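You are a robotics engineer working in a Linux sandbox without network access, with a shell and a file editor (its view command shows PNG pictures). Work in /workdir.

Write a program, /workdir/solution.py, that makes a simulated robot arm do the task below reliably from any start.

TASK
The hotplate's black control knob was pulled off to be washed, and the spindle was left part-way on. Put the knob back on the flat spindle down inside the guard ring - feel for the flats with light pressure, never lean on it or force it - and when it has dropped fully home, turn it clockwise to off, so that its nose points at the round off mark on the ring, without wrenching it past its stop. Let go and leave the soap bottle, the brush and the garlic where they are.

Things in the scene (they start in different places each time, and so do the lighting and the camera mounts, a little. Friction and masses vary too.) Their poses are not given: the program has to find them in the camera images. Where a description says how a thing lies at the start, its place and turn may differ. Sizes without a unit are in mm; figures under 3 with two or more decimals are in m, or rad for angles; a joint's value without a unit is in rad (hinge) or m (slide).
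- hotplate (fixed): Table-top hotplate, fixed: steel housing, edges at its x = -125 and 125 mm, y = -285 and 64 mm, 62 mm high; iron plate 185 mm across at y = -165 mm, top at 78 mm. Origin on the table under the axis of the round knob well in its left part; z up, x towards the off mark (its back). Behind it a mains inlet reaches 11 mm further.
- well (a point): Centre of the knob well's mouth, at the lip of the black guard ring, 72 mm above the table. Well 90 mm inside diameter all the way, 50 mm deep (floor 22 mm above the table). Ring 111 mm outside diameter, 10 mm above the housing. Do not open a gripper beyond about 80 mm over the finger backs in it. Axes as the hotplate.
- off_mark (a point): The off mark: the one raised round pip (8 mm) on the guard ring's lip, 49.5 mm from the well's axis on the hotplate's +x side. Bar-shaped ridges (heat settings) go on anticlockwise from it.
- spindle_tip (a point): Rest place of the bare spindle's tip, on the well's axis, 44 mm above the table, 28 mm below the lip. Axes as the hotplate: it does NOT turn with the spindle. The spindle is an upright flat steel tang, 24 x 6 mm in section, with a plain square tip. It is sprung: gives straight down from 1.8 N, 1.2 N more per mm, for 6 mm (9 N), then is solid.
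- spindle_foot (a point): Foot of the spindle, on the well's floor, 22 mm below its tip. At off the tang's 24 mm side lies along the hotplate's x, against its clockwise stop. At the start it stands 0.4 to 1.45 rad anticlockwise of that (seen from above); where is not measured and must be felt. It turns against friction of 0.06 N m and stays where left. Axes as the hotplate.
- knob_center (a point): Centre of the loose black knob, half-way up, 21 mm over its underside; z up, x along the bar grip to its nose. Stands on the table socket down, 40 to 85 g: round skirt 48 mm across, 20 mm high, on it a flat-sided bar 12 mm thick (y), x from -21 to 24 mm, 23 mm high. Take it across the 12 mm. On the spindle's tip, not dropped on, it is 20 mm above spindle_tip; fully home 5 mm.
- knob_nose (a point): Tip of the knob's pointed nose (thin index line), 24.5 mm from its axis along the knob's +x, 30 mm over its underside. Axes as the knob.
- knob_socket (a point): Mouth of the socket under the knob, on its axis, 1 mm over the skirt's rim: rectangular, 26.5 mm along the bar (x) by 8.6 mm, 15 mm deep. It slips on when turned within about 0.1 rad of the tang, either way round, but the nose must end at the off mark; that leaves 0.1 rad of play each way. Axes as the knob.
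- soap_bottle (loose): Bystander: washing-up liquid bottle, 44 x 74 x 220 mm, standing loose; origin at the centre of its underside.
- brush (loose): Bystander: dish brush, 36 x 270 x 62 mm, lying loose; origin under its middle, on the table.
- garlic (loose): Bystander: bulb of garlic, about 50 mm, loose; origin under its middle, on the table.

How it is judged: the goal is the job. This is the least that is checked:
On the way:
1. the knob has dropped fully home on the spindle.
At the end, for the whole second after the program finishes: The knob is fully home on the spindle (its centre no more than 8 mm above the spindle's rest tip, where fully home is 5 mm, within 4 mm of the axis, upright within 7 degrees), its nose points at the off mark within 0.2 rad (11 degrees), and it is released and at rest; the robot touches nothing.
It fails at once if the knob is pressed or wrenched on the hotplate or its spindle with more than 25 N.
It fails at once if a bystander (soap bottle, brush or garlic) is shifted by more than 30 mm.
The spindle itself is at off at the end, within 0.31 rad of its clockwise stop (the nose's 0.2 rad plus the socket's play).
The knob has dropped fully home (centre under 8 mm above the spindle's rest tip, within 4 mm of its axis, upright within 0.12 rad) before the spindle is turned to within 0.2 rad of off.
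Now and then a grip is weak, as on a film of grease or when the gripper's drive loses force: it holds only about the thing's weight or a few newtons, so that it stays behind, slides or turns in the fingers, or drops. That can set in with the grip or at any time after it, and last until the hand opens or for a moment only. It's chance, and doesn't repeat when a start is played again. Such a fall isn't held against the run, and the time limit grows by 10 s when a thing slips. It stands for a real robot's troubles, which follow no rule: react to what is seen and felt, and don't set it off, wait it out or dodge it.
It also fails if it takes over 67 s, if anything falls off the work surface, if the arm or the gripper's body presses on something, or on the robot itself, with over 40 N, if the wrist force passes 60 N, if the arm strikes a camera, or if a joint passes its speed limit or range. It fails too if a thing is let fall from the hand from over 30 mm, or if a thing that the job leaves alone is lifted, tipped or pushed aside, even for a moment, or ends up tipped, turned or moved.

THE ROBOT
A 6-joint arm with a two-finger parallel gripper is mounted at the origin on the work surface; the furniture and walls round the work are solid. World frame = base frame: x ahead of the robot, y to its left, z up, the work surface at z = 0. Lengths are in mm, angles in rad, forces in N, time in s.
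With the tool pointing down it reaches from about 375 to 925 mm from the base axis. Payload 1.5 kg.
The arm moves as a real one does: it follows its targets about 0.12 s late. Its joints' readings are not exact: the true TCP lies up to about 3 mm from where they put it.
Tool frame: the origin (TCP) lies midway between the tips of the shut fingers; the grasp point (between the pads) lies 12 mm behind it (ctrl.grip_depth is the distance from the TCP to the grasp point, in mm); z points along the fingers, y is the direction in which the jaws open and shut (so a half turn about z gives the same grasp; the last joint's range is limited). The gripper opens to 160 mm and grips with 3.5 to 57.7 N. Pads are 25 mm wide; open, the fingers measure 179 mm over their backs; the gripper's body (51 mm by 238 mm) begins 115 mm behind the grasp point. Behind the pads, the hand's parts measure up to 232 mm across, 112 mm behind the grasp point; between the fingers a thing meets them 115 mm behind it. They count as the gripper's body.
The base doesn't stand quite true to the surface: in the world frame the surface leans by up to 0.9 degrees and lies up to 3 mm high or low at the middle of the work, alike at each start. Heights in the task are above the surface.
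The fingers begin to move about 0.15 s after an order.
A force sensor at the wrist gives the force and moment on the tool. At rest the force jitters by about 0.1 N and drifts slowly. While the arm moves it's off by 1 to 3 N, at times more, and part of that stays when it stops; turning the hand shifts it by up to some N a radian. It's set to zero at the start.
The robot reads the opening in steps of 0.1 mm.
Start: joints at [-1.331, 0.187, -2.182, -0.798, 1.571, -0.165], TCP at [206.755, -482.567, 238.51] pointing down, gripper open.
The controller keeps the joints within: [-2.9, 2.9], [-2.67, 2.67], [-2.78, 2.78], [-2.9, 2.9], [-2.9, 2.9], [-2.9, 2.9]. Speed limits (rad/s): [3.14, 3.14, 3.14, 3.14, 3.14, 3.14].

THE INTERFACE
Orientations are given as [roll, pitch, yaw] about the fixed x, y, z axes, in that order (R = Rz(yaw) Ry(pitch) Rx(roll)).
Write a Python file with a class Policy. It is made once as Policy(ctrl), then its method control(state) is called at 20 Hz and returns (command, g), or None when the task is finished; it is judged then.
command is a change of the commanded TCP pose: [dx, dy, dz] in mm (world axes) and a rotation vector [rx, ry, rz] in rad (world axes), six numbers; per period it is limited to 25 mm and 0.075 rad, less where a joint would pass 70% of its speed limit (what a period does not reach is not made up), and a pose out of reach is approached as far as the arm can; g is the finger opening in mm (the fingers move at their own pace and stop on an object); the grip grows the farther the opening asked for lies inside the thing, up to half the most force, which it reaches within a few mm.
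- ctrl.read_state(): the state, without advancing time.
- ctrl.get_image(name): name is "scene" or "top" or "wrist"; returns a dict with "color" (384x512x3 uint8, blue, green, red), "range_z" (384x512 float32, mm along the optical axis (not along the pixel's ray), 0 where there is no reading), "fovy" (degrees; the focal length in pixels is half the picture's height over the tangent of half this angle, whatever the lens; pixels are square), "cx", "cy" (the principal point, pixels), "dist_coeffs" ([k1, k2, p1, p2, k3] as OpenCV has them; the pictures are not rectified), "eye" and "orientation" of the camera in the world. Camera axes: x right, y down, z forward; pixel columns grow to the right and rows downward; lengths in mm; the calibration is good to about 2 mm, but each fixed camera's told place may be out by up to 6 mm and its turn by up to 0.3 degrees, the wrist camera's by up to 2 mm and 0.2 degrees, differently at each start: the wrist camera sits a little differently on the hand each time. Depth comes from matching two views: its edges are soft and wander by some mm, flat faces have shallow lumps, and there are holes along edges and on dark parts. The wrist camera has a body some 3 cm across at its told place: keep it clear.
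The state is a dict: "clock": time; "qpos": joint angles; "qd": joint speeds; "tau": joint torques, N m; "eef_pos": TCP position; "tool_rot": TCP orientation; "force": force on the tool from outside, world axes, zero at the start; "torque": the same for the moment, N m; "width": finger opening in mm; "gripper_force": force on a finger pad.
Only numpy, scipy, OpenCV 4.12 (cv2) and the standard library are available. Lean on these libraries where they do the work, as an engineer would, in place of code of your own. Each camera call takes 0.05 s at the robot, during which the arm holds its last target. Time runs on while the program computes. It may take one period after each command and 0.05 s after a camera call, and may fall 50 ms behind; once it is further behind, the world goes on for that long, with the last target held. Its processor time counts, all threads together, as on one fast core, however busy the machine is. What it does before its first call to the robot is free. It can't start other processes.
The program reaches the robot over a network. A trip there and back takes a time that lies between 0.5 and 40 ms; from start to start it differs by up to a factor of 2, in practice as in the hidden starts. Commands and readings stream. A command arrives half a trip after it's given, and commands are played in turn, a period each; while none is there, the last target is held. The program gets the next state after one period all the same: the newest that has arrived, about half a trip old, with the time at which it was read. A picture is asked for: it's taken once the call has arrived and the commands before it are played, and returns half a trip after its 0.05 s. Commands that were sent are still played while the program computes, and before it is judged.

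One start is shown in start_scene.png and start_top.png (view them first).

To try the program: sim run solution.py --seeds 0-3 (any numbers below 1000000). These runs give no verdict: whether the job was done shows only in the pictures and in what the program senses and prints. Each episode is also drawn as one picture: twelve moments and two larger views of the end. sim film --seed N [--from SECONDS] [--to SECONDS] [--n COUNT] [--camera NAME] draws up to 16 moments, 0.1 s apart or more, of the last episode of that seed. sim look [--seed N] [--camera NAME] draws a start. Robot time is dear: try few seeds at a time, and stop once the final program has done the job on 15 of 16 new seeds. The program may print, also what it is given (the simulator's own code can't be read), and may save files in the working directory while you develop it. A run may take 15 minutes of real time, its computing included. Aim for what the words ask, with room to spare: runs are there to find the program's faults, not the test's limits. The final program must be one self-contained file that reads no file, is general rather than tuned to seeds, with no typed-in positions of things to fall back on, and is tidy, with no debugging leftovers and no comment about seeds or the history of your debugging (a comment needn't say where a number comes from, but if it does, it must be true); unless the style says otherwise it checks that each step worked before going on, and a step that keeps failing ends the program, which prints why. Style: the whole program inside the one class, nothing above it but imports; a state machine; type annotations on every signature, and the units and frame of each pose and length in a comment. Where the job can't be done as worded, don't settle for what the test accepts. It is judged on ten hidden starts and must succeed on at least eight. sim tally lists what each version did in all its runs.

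View /workdir/start_scene.png

View /workdir/start_top.png

```bash
cd /workdir; ls -la; sim --help; sim run --help; sim film --help; sim look --help; python3 -c "import sys,numpy,scipy,cv2;print(sys.version,numpy.__version__,scipy.__version__,cv2.__version__)"; nproc
```

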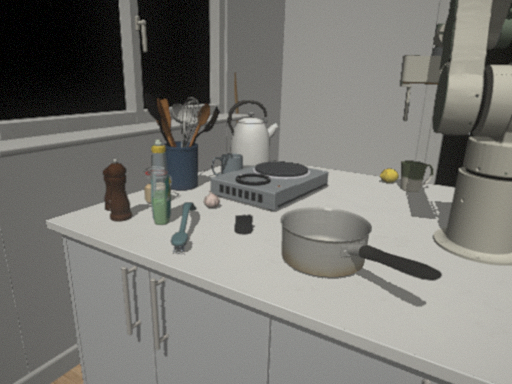

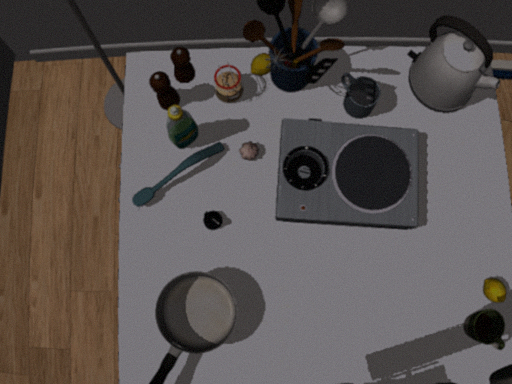

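```text
total 660
drwxr-xr-x  3 agent agent   4096 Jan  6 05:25 .
drwxr-xr-x 23 root  root    4096 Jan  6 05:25 ..
drwxr-xr-x  2 agent agent   4096 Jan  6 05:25 pics
-rw-r--r--  1 agent agent 320173 Jan  1  1970 start_scene.png
-rw-r--r--  1 agent agent 338348 Jan  1  1970 start_top.png
usage: sim [-h] {run,look,film,tally} ...

positional arguments:
  {run,look,film,tally}

options:
  -h, --help            show this help message and exit
usage: sim run [-h] [--seeds SEEDS] [--film] program

positional arguments:
  program

options:
  -h, --help     show this help message and exit
  --seeds SEEDS
  --film
usage: sim film [-h] [--seed SEED] [--from START] [--to STOP] [--n N]
                [--camera CAMERA]

options:
  -h, --help       show this help message and exit
  --seed SEED
  --from START
  --to STOP
  --n N
  --camera CAMERA
usage: sim look [-h] [--seed SEED] [--camera CAMERA]

options:
  -h, --help       show this help message and exit
  --seed SEED
  --camera CAMERA
3.13.15 (main, Aug  5 2026, 12:25:43) [GCC 15.3.0] 2.3.5 1.16.1 4.12.0
4
```

```bash
cd /workdir; for s in 1 2 3 4 5 6; do sim look --seed $s --camera top; done; sim look --seed 1 --camera wrist; sim look --seed 1; ls pics
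mkdir -p data; cat > cap.py <<'E'
import numpy as np, pickle, time
class Policy:
    def __init__(s,ctrl):
        s.c=ctrl
    def control(s,st):
        d={n:s.c.get_image(n) for n in ("scene","top","wrist")}
        d['st']=st
        print(st, s.c.grip_depth, [a for a in dir(s.c) if a[0]!='_'])
        for n in ("scene","top","wrist"): print(n,{k:v for k,v in d[n].items() if k not in('color','range_z')})
        pickle.dump(d,open('data/cap_%d.pkl'%(time.time()*10),'wb'))
        return None
E
sim run cap.py --seeds 0-1; ls data
```

```text
picture: /workdir/pics/look_1.png
picture: /workdir/pics/look_2.png
picture: /workdir/pics/look_3.png
picture: /workdir/pics/look_4.png
picture: /workdir/pics/look_5.png
picture: /workdir/pics/look_6.png
picture: /workdir/pics/look_7.png
picture: /workdir/pics/look_8.png
look_1.png
look_2.png
look_3.png
look_4.png
look_5.png
look_6.png
look_7.png
look_8.png
seed 0: ran (1.47 s)
  peaks (forces smoothed over 0.04 s; joint_speed as a share of its limit): {'wrist_N': 0.04, 'joint_speed': 0.0}
  printed:
    {'clock': 0.0, 'qpos': array([-1.33125443,  0.18701592, -2.18157873, -0.79189272,  1.5708205 ,
           -0.16520441]), 'qd': array([ 7.32378688e-04, -3.07655133e-04, -6.41219308e-04,  2.76748713e-04,
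           -1.94523006e-04, -7.26599457e-05]), 'tau': array([ 1.70166925e-01, -3.44333226e+01,  2.16178212e+01, -5.00142462e+00,
           -8.75683273e-04,  1.55960917e-03]), 'eef_pos': array([ 206.34467167, -480.98016098,  237.27284857]), 'tool_rot': array([-3.1405976 ,  0.00582122, -1.1660472 ]), 'force': array([0., 0., 0.]), 'torque': array([-7.85358480e-05, -1.10502447e-03,  6.68440795e-04]), 'gripper_force': 0.0, 'width': 160.00799999999998} 11.5 ['MotionError', 'get_image', 'grip_depth', 'read_state']
    scene {'fovy': 54.45722751009179, 'cx': 249.72360192885293, 'cy': 192.67105063173435, 'dist_coeffs': array([-0.01549882,  0.        ,  0.        ,  0.        ,  0.        ]), 'eye': array([ 38.30255855, 962.88045279, 351.40445792]), 'orientation': array([-1.85018359,  0.0202653 , -2.5913372 ])}
    top {'fovy': 38.62513599652283, 'cx': 255.13332619338266, 'cy': 179.48752003622386, 'dist_coeffs': array([-0.24704765,  0.        ,  0.        ,  0.        ,  0.        ]), 'eye': array([ 324.58575261,  153.98771376, 1355.44143245]), 'orientation': array([-2.93133202, -0.00531849, -1.57507277])}
    wrist {'fovy': 59.45997838841704, 'cx': 255.8070568254664, 'cy': 197.04459534796436, 'dist_coeffs': array([-0.03003789,  0.        ,  0.        ,  0.        ,  0.        ]), 'eye': array([ 221.60214197, -558.05397033,  436.64604071]), 'orientation': array([ 2.88800177e+00, -2.16360695e-04, -2.73684682e+00])}
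seed 1: ran (1.46 s)
  peaks (forces smoothed over 0.04 s; joint_speed as a share of its limit): {'wrist_N': 0.04, 'joint_speed': 0.0}
  printed:
    {'clock': 0.0, 'qpos': array([-1.33125211,  0.18701804, -2.18158197, -0.79189503,  1.57082116,
           -0.16519827]), 'qd': array([ 5.42781501e-05,  1.70358454e-04, -4.96592153e-04,  6.44049904e-04,
            1.69241913e-03,  7.82947210e-04]), 'tau': array([ 1.71000355e-01, -3.44383623e+01,  2.16197234e+01, -5.00085386e+00,
            3.37129068e-03,  3.60128481e-03]), 'eef_pos': array([ 206.34566628, -480.97842929,  237.27080814]), 'tool_rot': array([-3.14059648,  0.00582413, -1.16605101]), 'force': array([0., 0., 0.]), 'torque': array([0.01280786, 0.00853808, 0.00482614]), 'gripper_force': 0.0, 'width': 160.00799999999998} 11.5 ['MotionError', 'get_image', 'grip_depth', 'read_state']
    scene {'fovy': 54.45722751009179, 'cx': 249.72360192885293, 'cy': 192.67105063173435, 'dist_coeffs': array([-0.01549882,  0.        ,  0.        ,  0.        ,  0.        ]), 'eye': array([ 54.48118231, 981.27637063, 353.94876463]), 'orientation': array([-1.85722242e+00,  5.06240925e-05, -2.55500986e+00])}
    top {'fovy': 38.62513599652283, 'cx': 255.13332619338266, 'cy': 179.48752003622386, 'dist_coeffs': array([-0.24704765,  0.        ,  0.        ,  0.        ,  0.        ]), 'eye': array([ 324.34911328,  143.27815854, 1351.00382616]), 'orientation': array([-2.95565303, -0.00747463, -1.58976651])}
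    wrist {'fovy': 59.45997838841704, 'cx': 255.8070568254664, 'cy': 197.04459534796436, 'dist_coeffs': array([-0.03003789,  0.        ,  0.        ,  0.        ,  0.        ]), 'eye': array([ 221.60032243, -558.05368609,  436.64554388]), 'orientation': array([ 2.88799917e+00, -2.15533896e-04, -2.73684614e+00])}
2 run
cap_17992133167.pkl
cap_17992133180.pkl
```

```bash
cd /workdir; python3 -c "
import cv2,numpy as np
I=[cv2.imread('pics/look_%d.png'%i) for i in range(1,9)]
print([i.shape for i in I])
I=[cv2.resize(i,(512,384)) for i in I]
cv2.imwrite('m.png',np.vstack([np.hstack(I[:3]),np.hstack(I[3:6]),np.hstack(I[6:]+[I[0]*0])]))"
```

View /workdir/m.png

```text
[(384, 512, 3), (384, 512, 3), (384, 512, 3), (384, 512, 3), (384, 512, 3), (384, 512, 3), (384, 512, 3), (384, 512, 3)]
```

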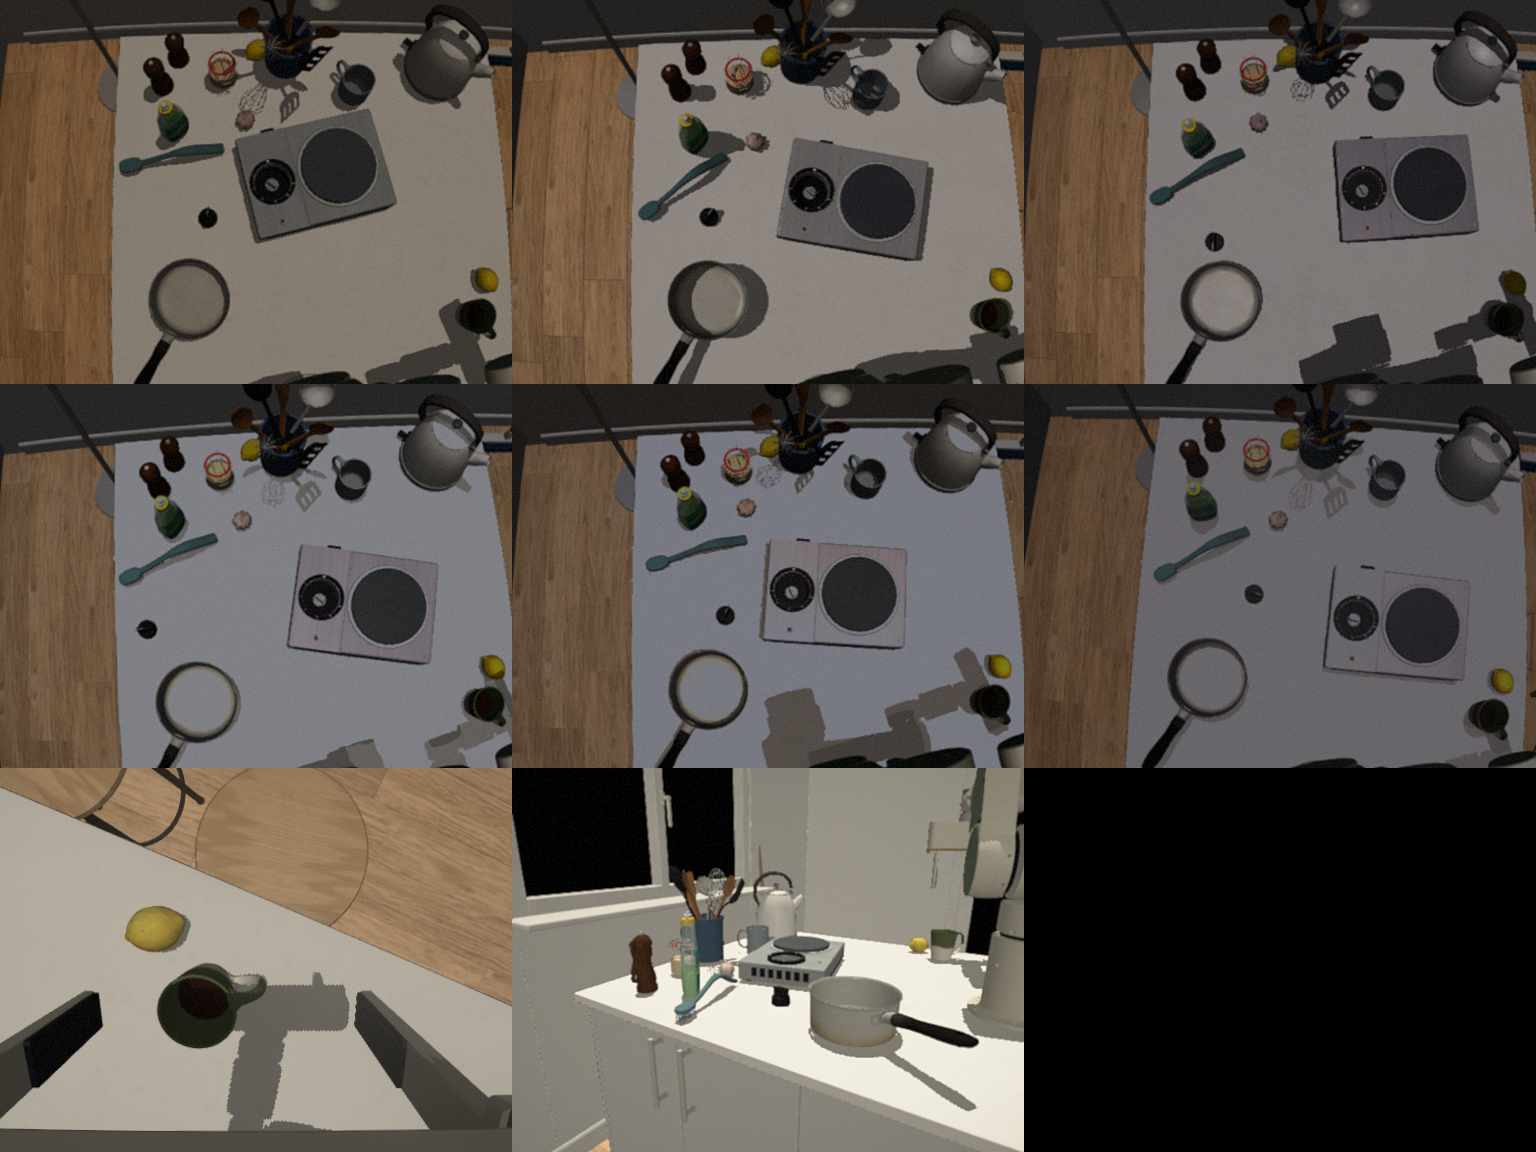

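```bash
cd /workdir; cat > lib.py <<'E'
import numpy as np, cv2, pickle, glob
from scipy.spatial.transform import Rotation as Rot
def K(im):
    f=192/np.tan(np.radians(im['fovy'])/2); return np.array([[f,0,im['cx']],[0,f,im['cy']],[0,0,1]])
def cloud(im):
    u,v=np.meshgrid(np.arange(512.),np.arange(384.))
    n=cv2.undistortPointsIter(np.stack([u,v],-1).reshape(-1,1,2),K(im),im['dist_coeffs'],None,None,(3,20,1e-6)).reshape(384,512,2)
    z=im['range_z'].astype(float).copy(); z[z==0]=np.nan
    p=np.dstack([n*z[...,None],z])
    return p@Rot.from_euler('xyz',im['orientation']).as_matrix().T+im['eye']
def cm(z,a,b):
    o=cv2.applyColorMap(np.nan_to_num(np.clip((z-a)/(b-a),0,1)*255).astype(np.uint8),cv2.COLORMAP_TURBO); o[np.isnan(z)]=255; return o
E
python3 -c "
from lib import *
R=[]
for f in sorted(glob.glob('data/cap*')):
    d=pickle.load(open(f,'rb'))
    R.append(np.hstack([cm(cloud(d[n])[...,2],-10,100) for n in ('top','scene','wrist')]))
    st=d['st']; T=Rot.from_euler('xyz',st['tool_rot']).as_matrix()
    print(T.T@(d['wrist']['eye']-st['eef_pos'])); print(T.T@Rot.from_euler('xyz',d['wrist']['orientation']).as_matrix())
cv2.imwrite('m.png',np.vstack(R))"
```

View /workdir/m.png

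```text
[  75.69235471   16.12987117 -199.83513127]
[[-5.20449809e-08 -9.69461880e-01 -2.45242051e-01]
 [ 9.99999266e-01 -2.97211928e-04  1.17469084e-03]
 [-1.21170685e-03 -2.45241870e-01  9.69461168e-01]]
[  75.69266008   16.12723132 -199.8333452 ]
[[-4.55422724e-06 -9.69461805e-01 -2.45242347e-01]
 [ 9.99999266e-01 -3.01500610e-04  1.17328474e-03]
 [-1.21139545e-03 -2.45242161e-01  9.69461095e-01]]
```

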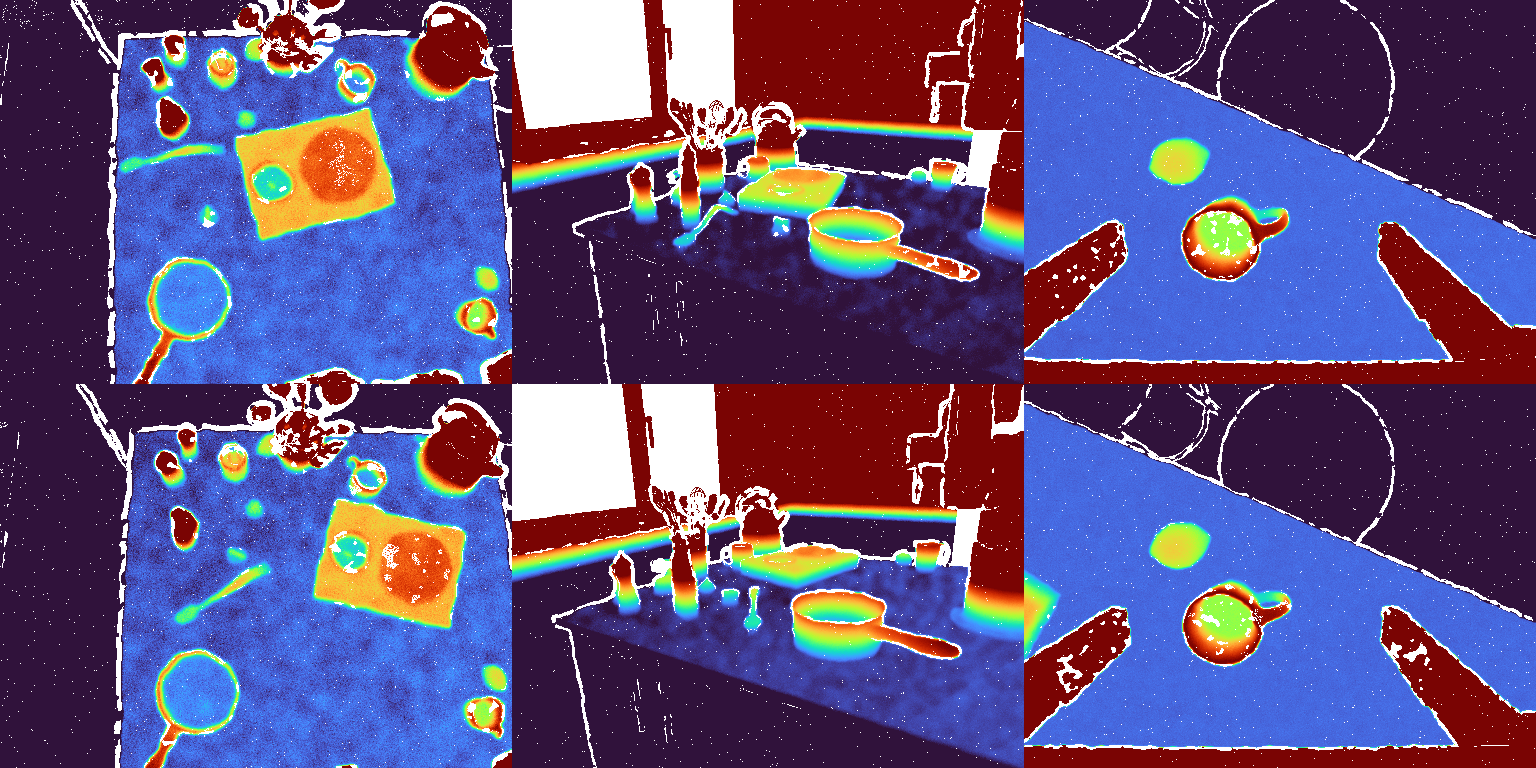

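```bash
cd /workdir; rm pics/*; for s in 0 $(seq 7 35); do sim look --seed $s --camera top; done | sed 's/picture: //' > l.txt; python3 -c "
import cv2,numpy as np
F=open('l.txt').read().split()
S=[0]+list(range(7,36))
I=[cv2.putText(cv2.convertScaleAbs(cv2.imread(f)[20:300,100:490],alpha=1.6),str(s),(5,270),0,0.8,(0,0,255),2) for f,s in zip(F,S)]
cv2.imwrite('m.png',np.vstack([np.hstack(I[i:i+5]) for i in range(0,30,5)]))"
```

View /workdir/m.png

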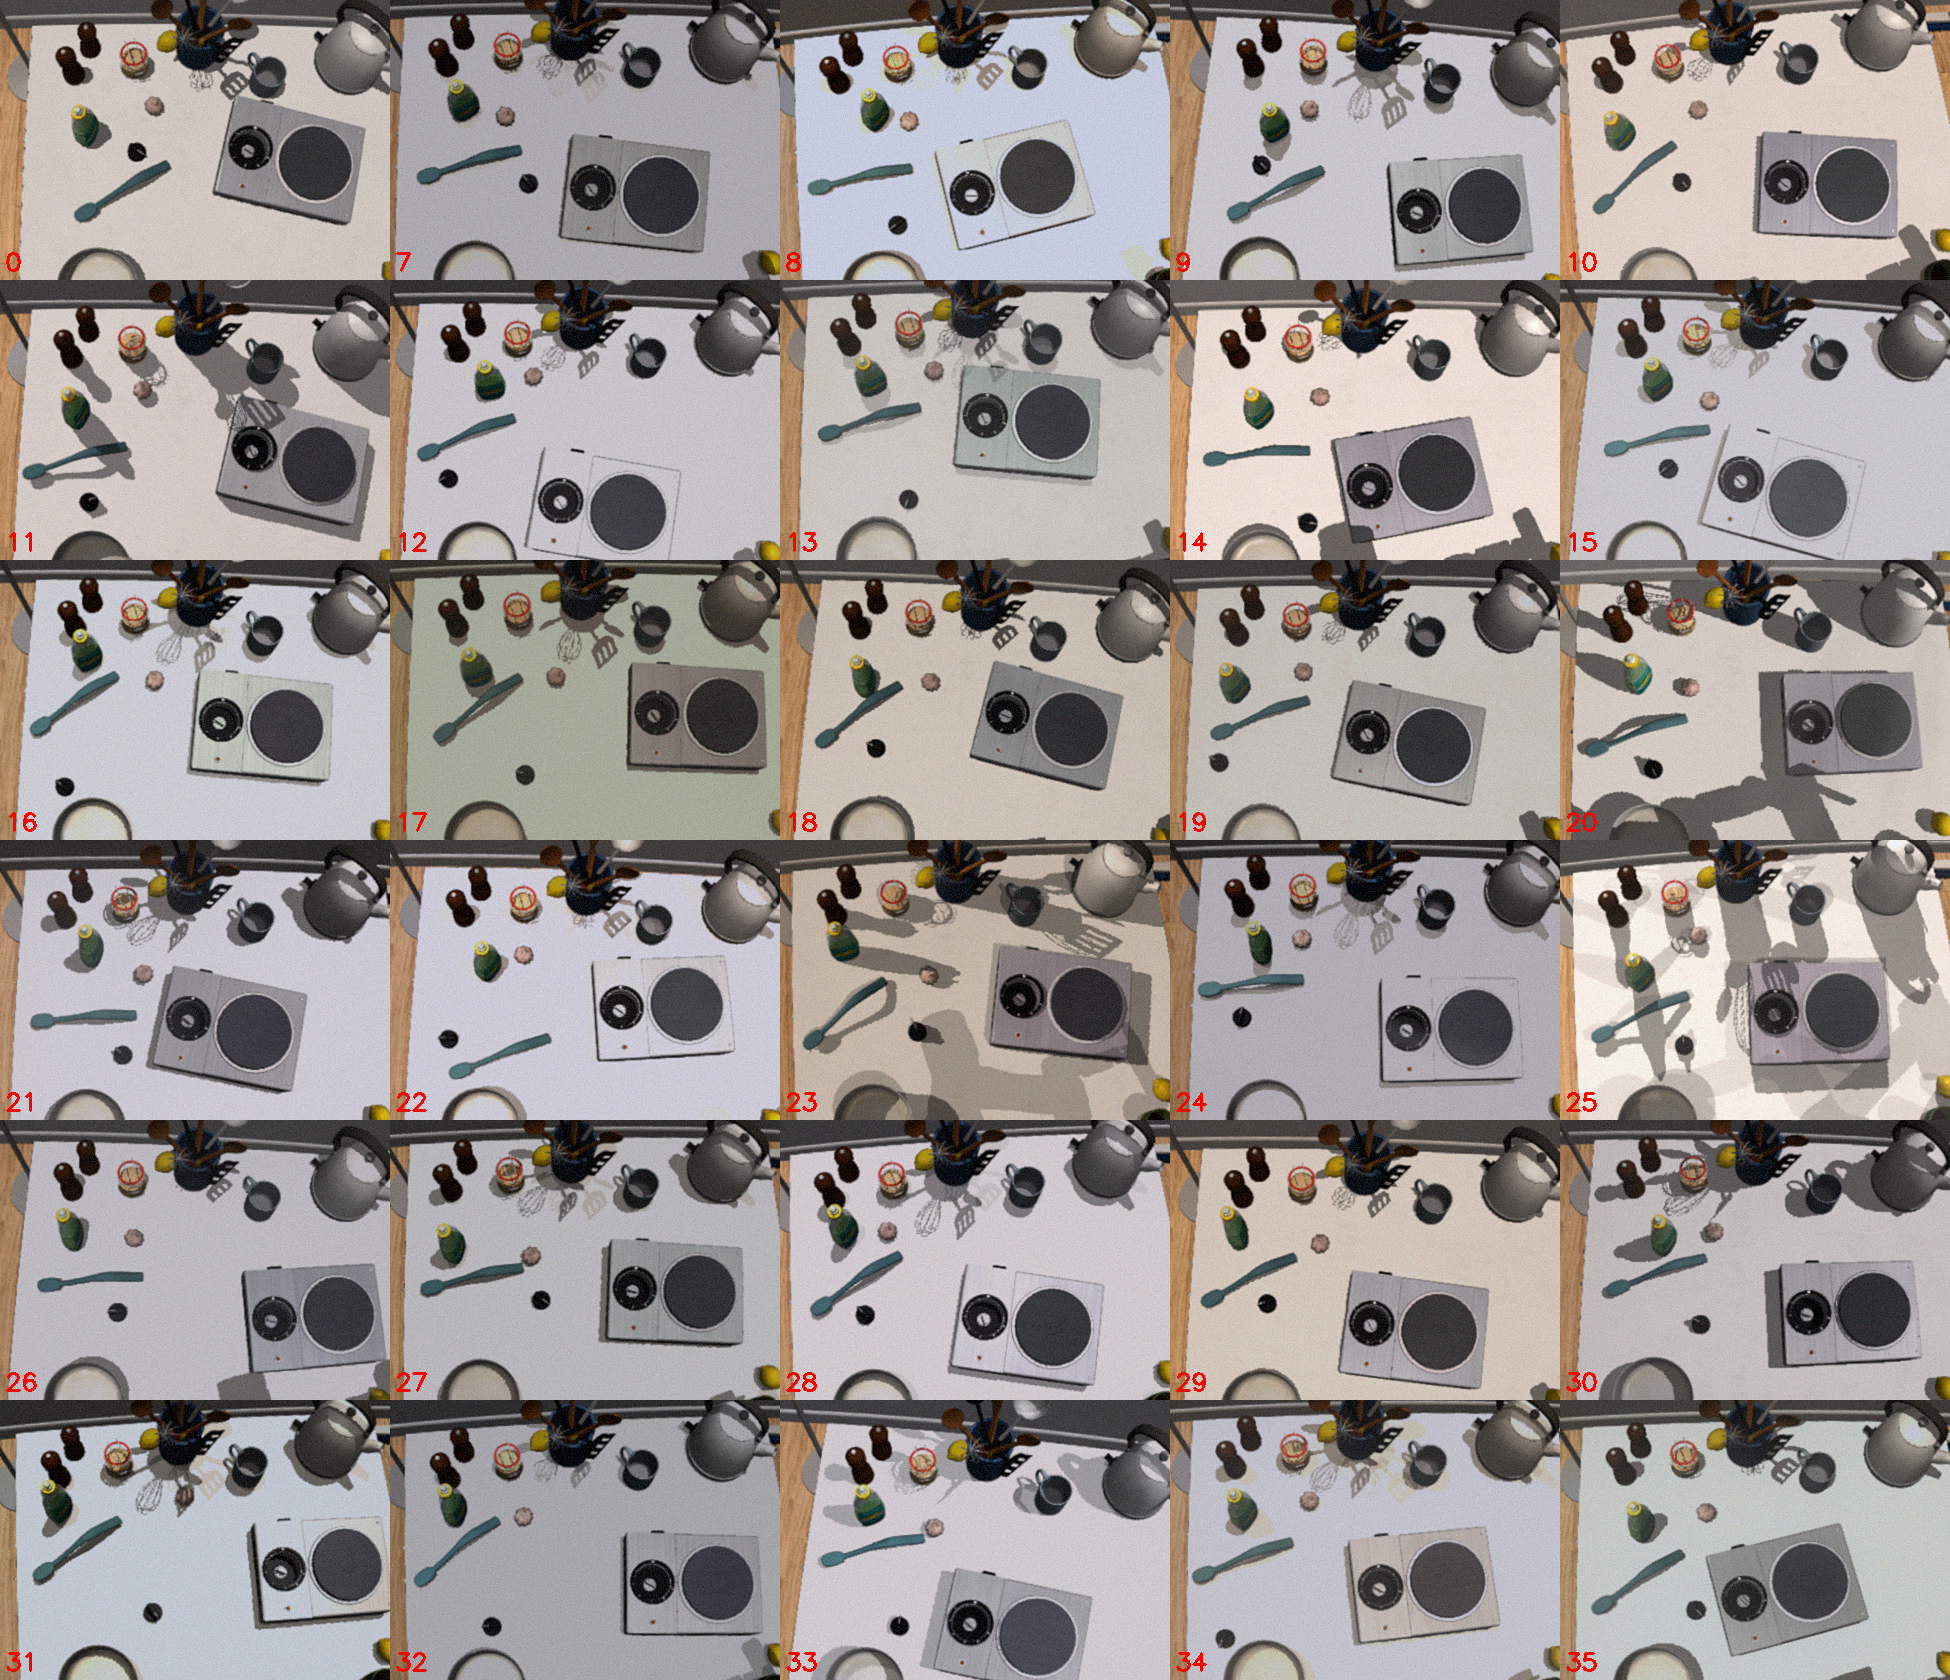

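```bash
cd /workdir; cat > probe.py <<'E'
import numpy as np, cv2, pickle, time
from scipy.spatial.transform import Rotation as Rot
exec(open('lib.py').read())
def down(y): return Rot.from_euler('xyz',[np.pi,0,y])
def overhead(im):
    P=cloud(im); ok=np.isfinite(P[...,2]); Q=P[ok][::7]
    sel=abs(Q[:,2])<20
    for t in (8,5,4):
        A=np.c_[Q[:,:2],np.ones(len(Q))]; pl=np.linalg.lstsq(A[sel],Q[sel,2],rcond=None)[0]; sel=abs(A@pl-Q[:,2])<t
    h=P[...,2]-P[...,:2]@pl[:2]-pl[2]
    m=cv2.morphologyEx(((h>50)&(h<90)).astype(np.uint8),cv2.MORPH_CLOSE,np.ones((3,3)))
    m=cv2.morphologyEx(m,cv2.MORPH_OPEN,np.ones((3,3)))
    cs,_=cv2.findContours(m,cv2.RETR_EXTERNAL,cv2.CHAIN_APPROX_NONE)
    c=max(cs,key=cv2.contourArea); f=cv2.drawContours(m*0,[c],0,1,-1); f=cv2.morphologyEx(f,cv2.MORPH_OPEN,np.ones((21,21)))>0
    well=np.median(P[f&(h<40)],0); plate=np.median(P[f&(h>72)&(np.linalg.norm(P[...,:2]-well[:2],axis=2)>65)],0)
    d=well-plate; yaw=np.arctan2(d[1],d[0])-np.pi/2
    g=np.log(cv2.cvtColor(im['color'],cv2.COLOR_BGR2GRAY)+5.)
    sc=cv2.blur(g,(31,31))-cv2.blur(g,(13,13))
    hh=np.nan_to_num(h,nan=20); sc[(cv2.dilate(hh,np.ones((25,25)))>55)|(cv2.erode(hh,np.ones((25,25)))<-20)|(cv2.blur(hh,(9,9))<10)]=0
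    v,u=np.unravel_index(sc.argmax(),sc.shape)
    return pl,well,yaw,np.nanmedian(P[v-6:v+7,u-6:u+7].reshape(-1,3),0)
class Policy:
    def __init__(s,ctrl):
        s.c=ctrl; s.g=160; s.gen=s.run(); s.log=[]; s.ims={}
    def control(s,st):
        s.st=st
        try: c=next(s.gen)
        except StopIteration:
            pickle.dump((s.ims,s.log),open('data/p_%d.pkl'%(time.time()*10),'wb')); return None
        s.log.append((st,c,s.g)); return c,s.g
    def move(s,p,yaw,v=450):
        d=np.array(p)-s.st['eef_pos']; R=Rot.from_euler('xyz',s.st['tool_rot'])
        y0=s.st['tool_rot'][2]; dy=yaw-y0
        r=(down(y0)*R.inv()).as_rotvec()
        n=int(max(np.linalg.norm(d)/v*1.6,abs(dy)/1.4*1.6,0.4)*20)
        w=np.diff(0.5-0.5*np.cos(np.linspace(0,np.pi,n+1)))
        for k in w: yield np.r_[d*k,(r+[0,0,dy])*k]
        for k in range(8): yield np.zeros(6)
        print(round(s.st['clock'],2),'err',(s.st['eef_pos']-p).round(2),s.st['tool_rot'].round(4),round(yaw,4),s.st['qpos'].round(3),s.st['force'].round(2),s.st['torque'].round(3))
    def snap(s,n,cam='wrist'):
        s.ims[n]=dict(s.c.get_image(cam),st=s.st); return s.ims[n]
    def run(s):
        pl,well,yaw,knob=overhead(s.snap('top','top')); print(pl,well,yaw,knob)
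        s.g=70
        yield from s.move([well[0],well[1],200],yaw+0.9)
        yield from s.move([well[0],well[1],100],yaw+0.9); s.snap('w1')
        yield from s.move([well[0],well[1],200],yaw+0.9)
        yield from s.move([knob[0],knob[1],200],yaw+0.9)
        yield from s.move([knob[0],knob[1],115],yaw+0.9); s.snap('k1')
        s.g=0
        for k in range(25): yield np.zeros(6)
        s.snap('k2')
E
python3 -c "
from probe import *
for f in sorted(glob.glob('data/cap*')):
    print(overhead(pickle.load(open(f,'rb'))['top']))"
```

```text
(array([-4.81984286e-03,  1.67704297e-05,  4.68022856e+00]), array([564.54583228,  88.11538783,  26.52188306]), np.float64(0.19495094918846556), array([482.0644449 , 248.62094169,  27.70089608]))
(array([-4.11992492e-03, -3.53381594e-03,  4.27856261e+00]), array([636.82500246, -92.10098909,  27.11722021]), np.float64(-0.33756981043860845), array([628.77716816, 195.8247105 ,  27.22009481]))
```

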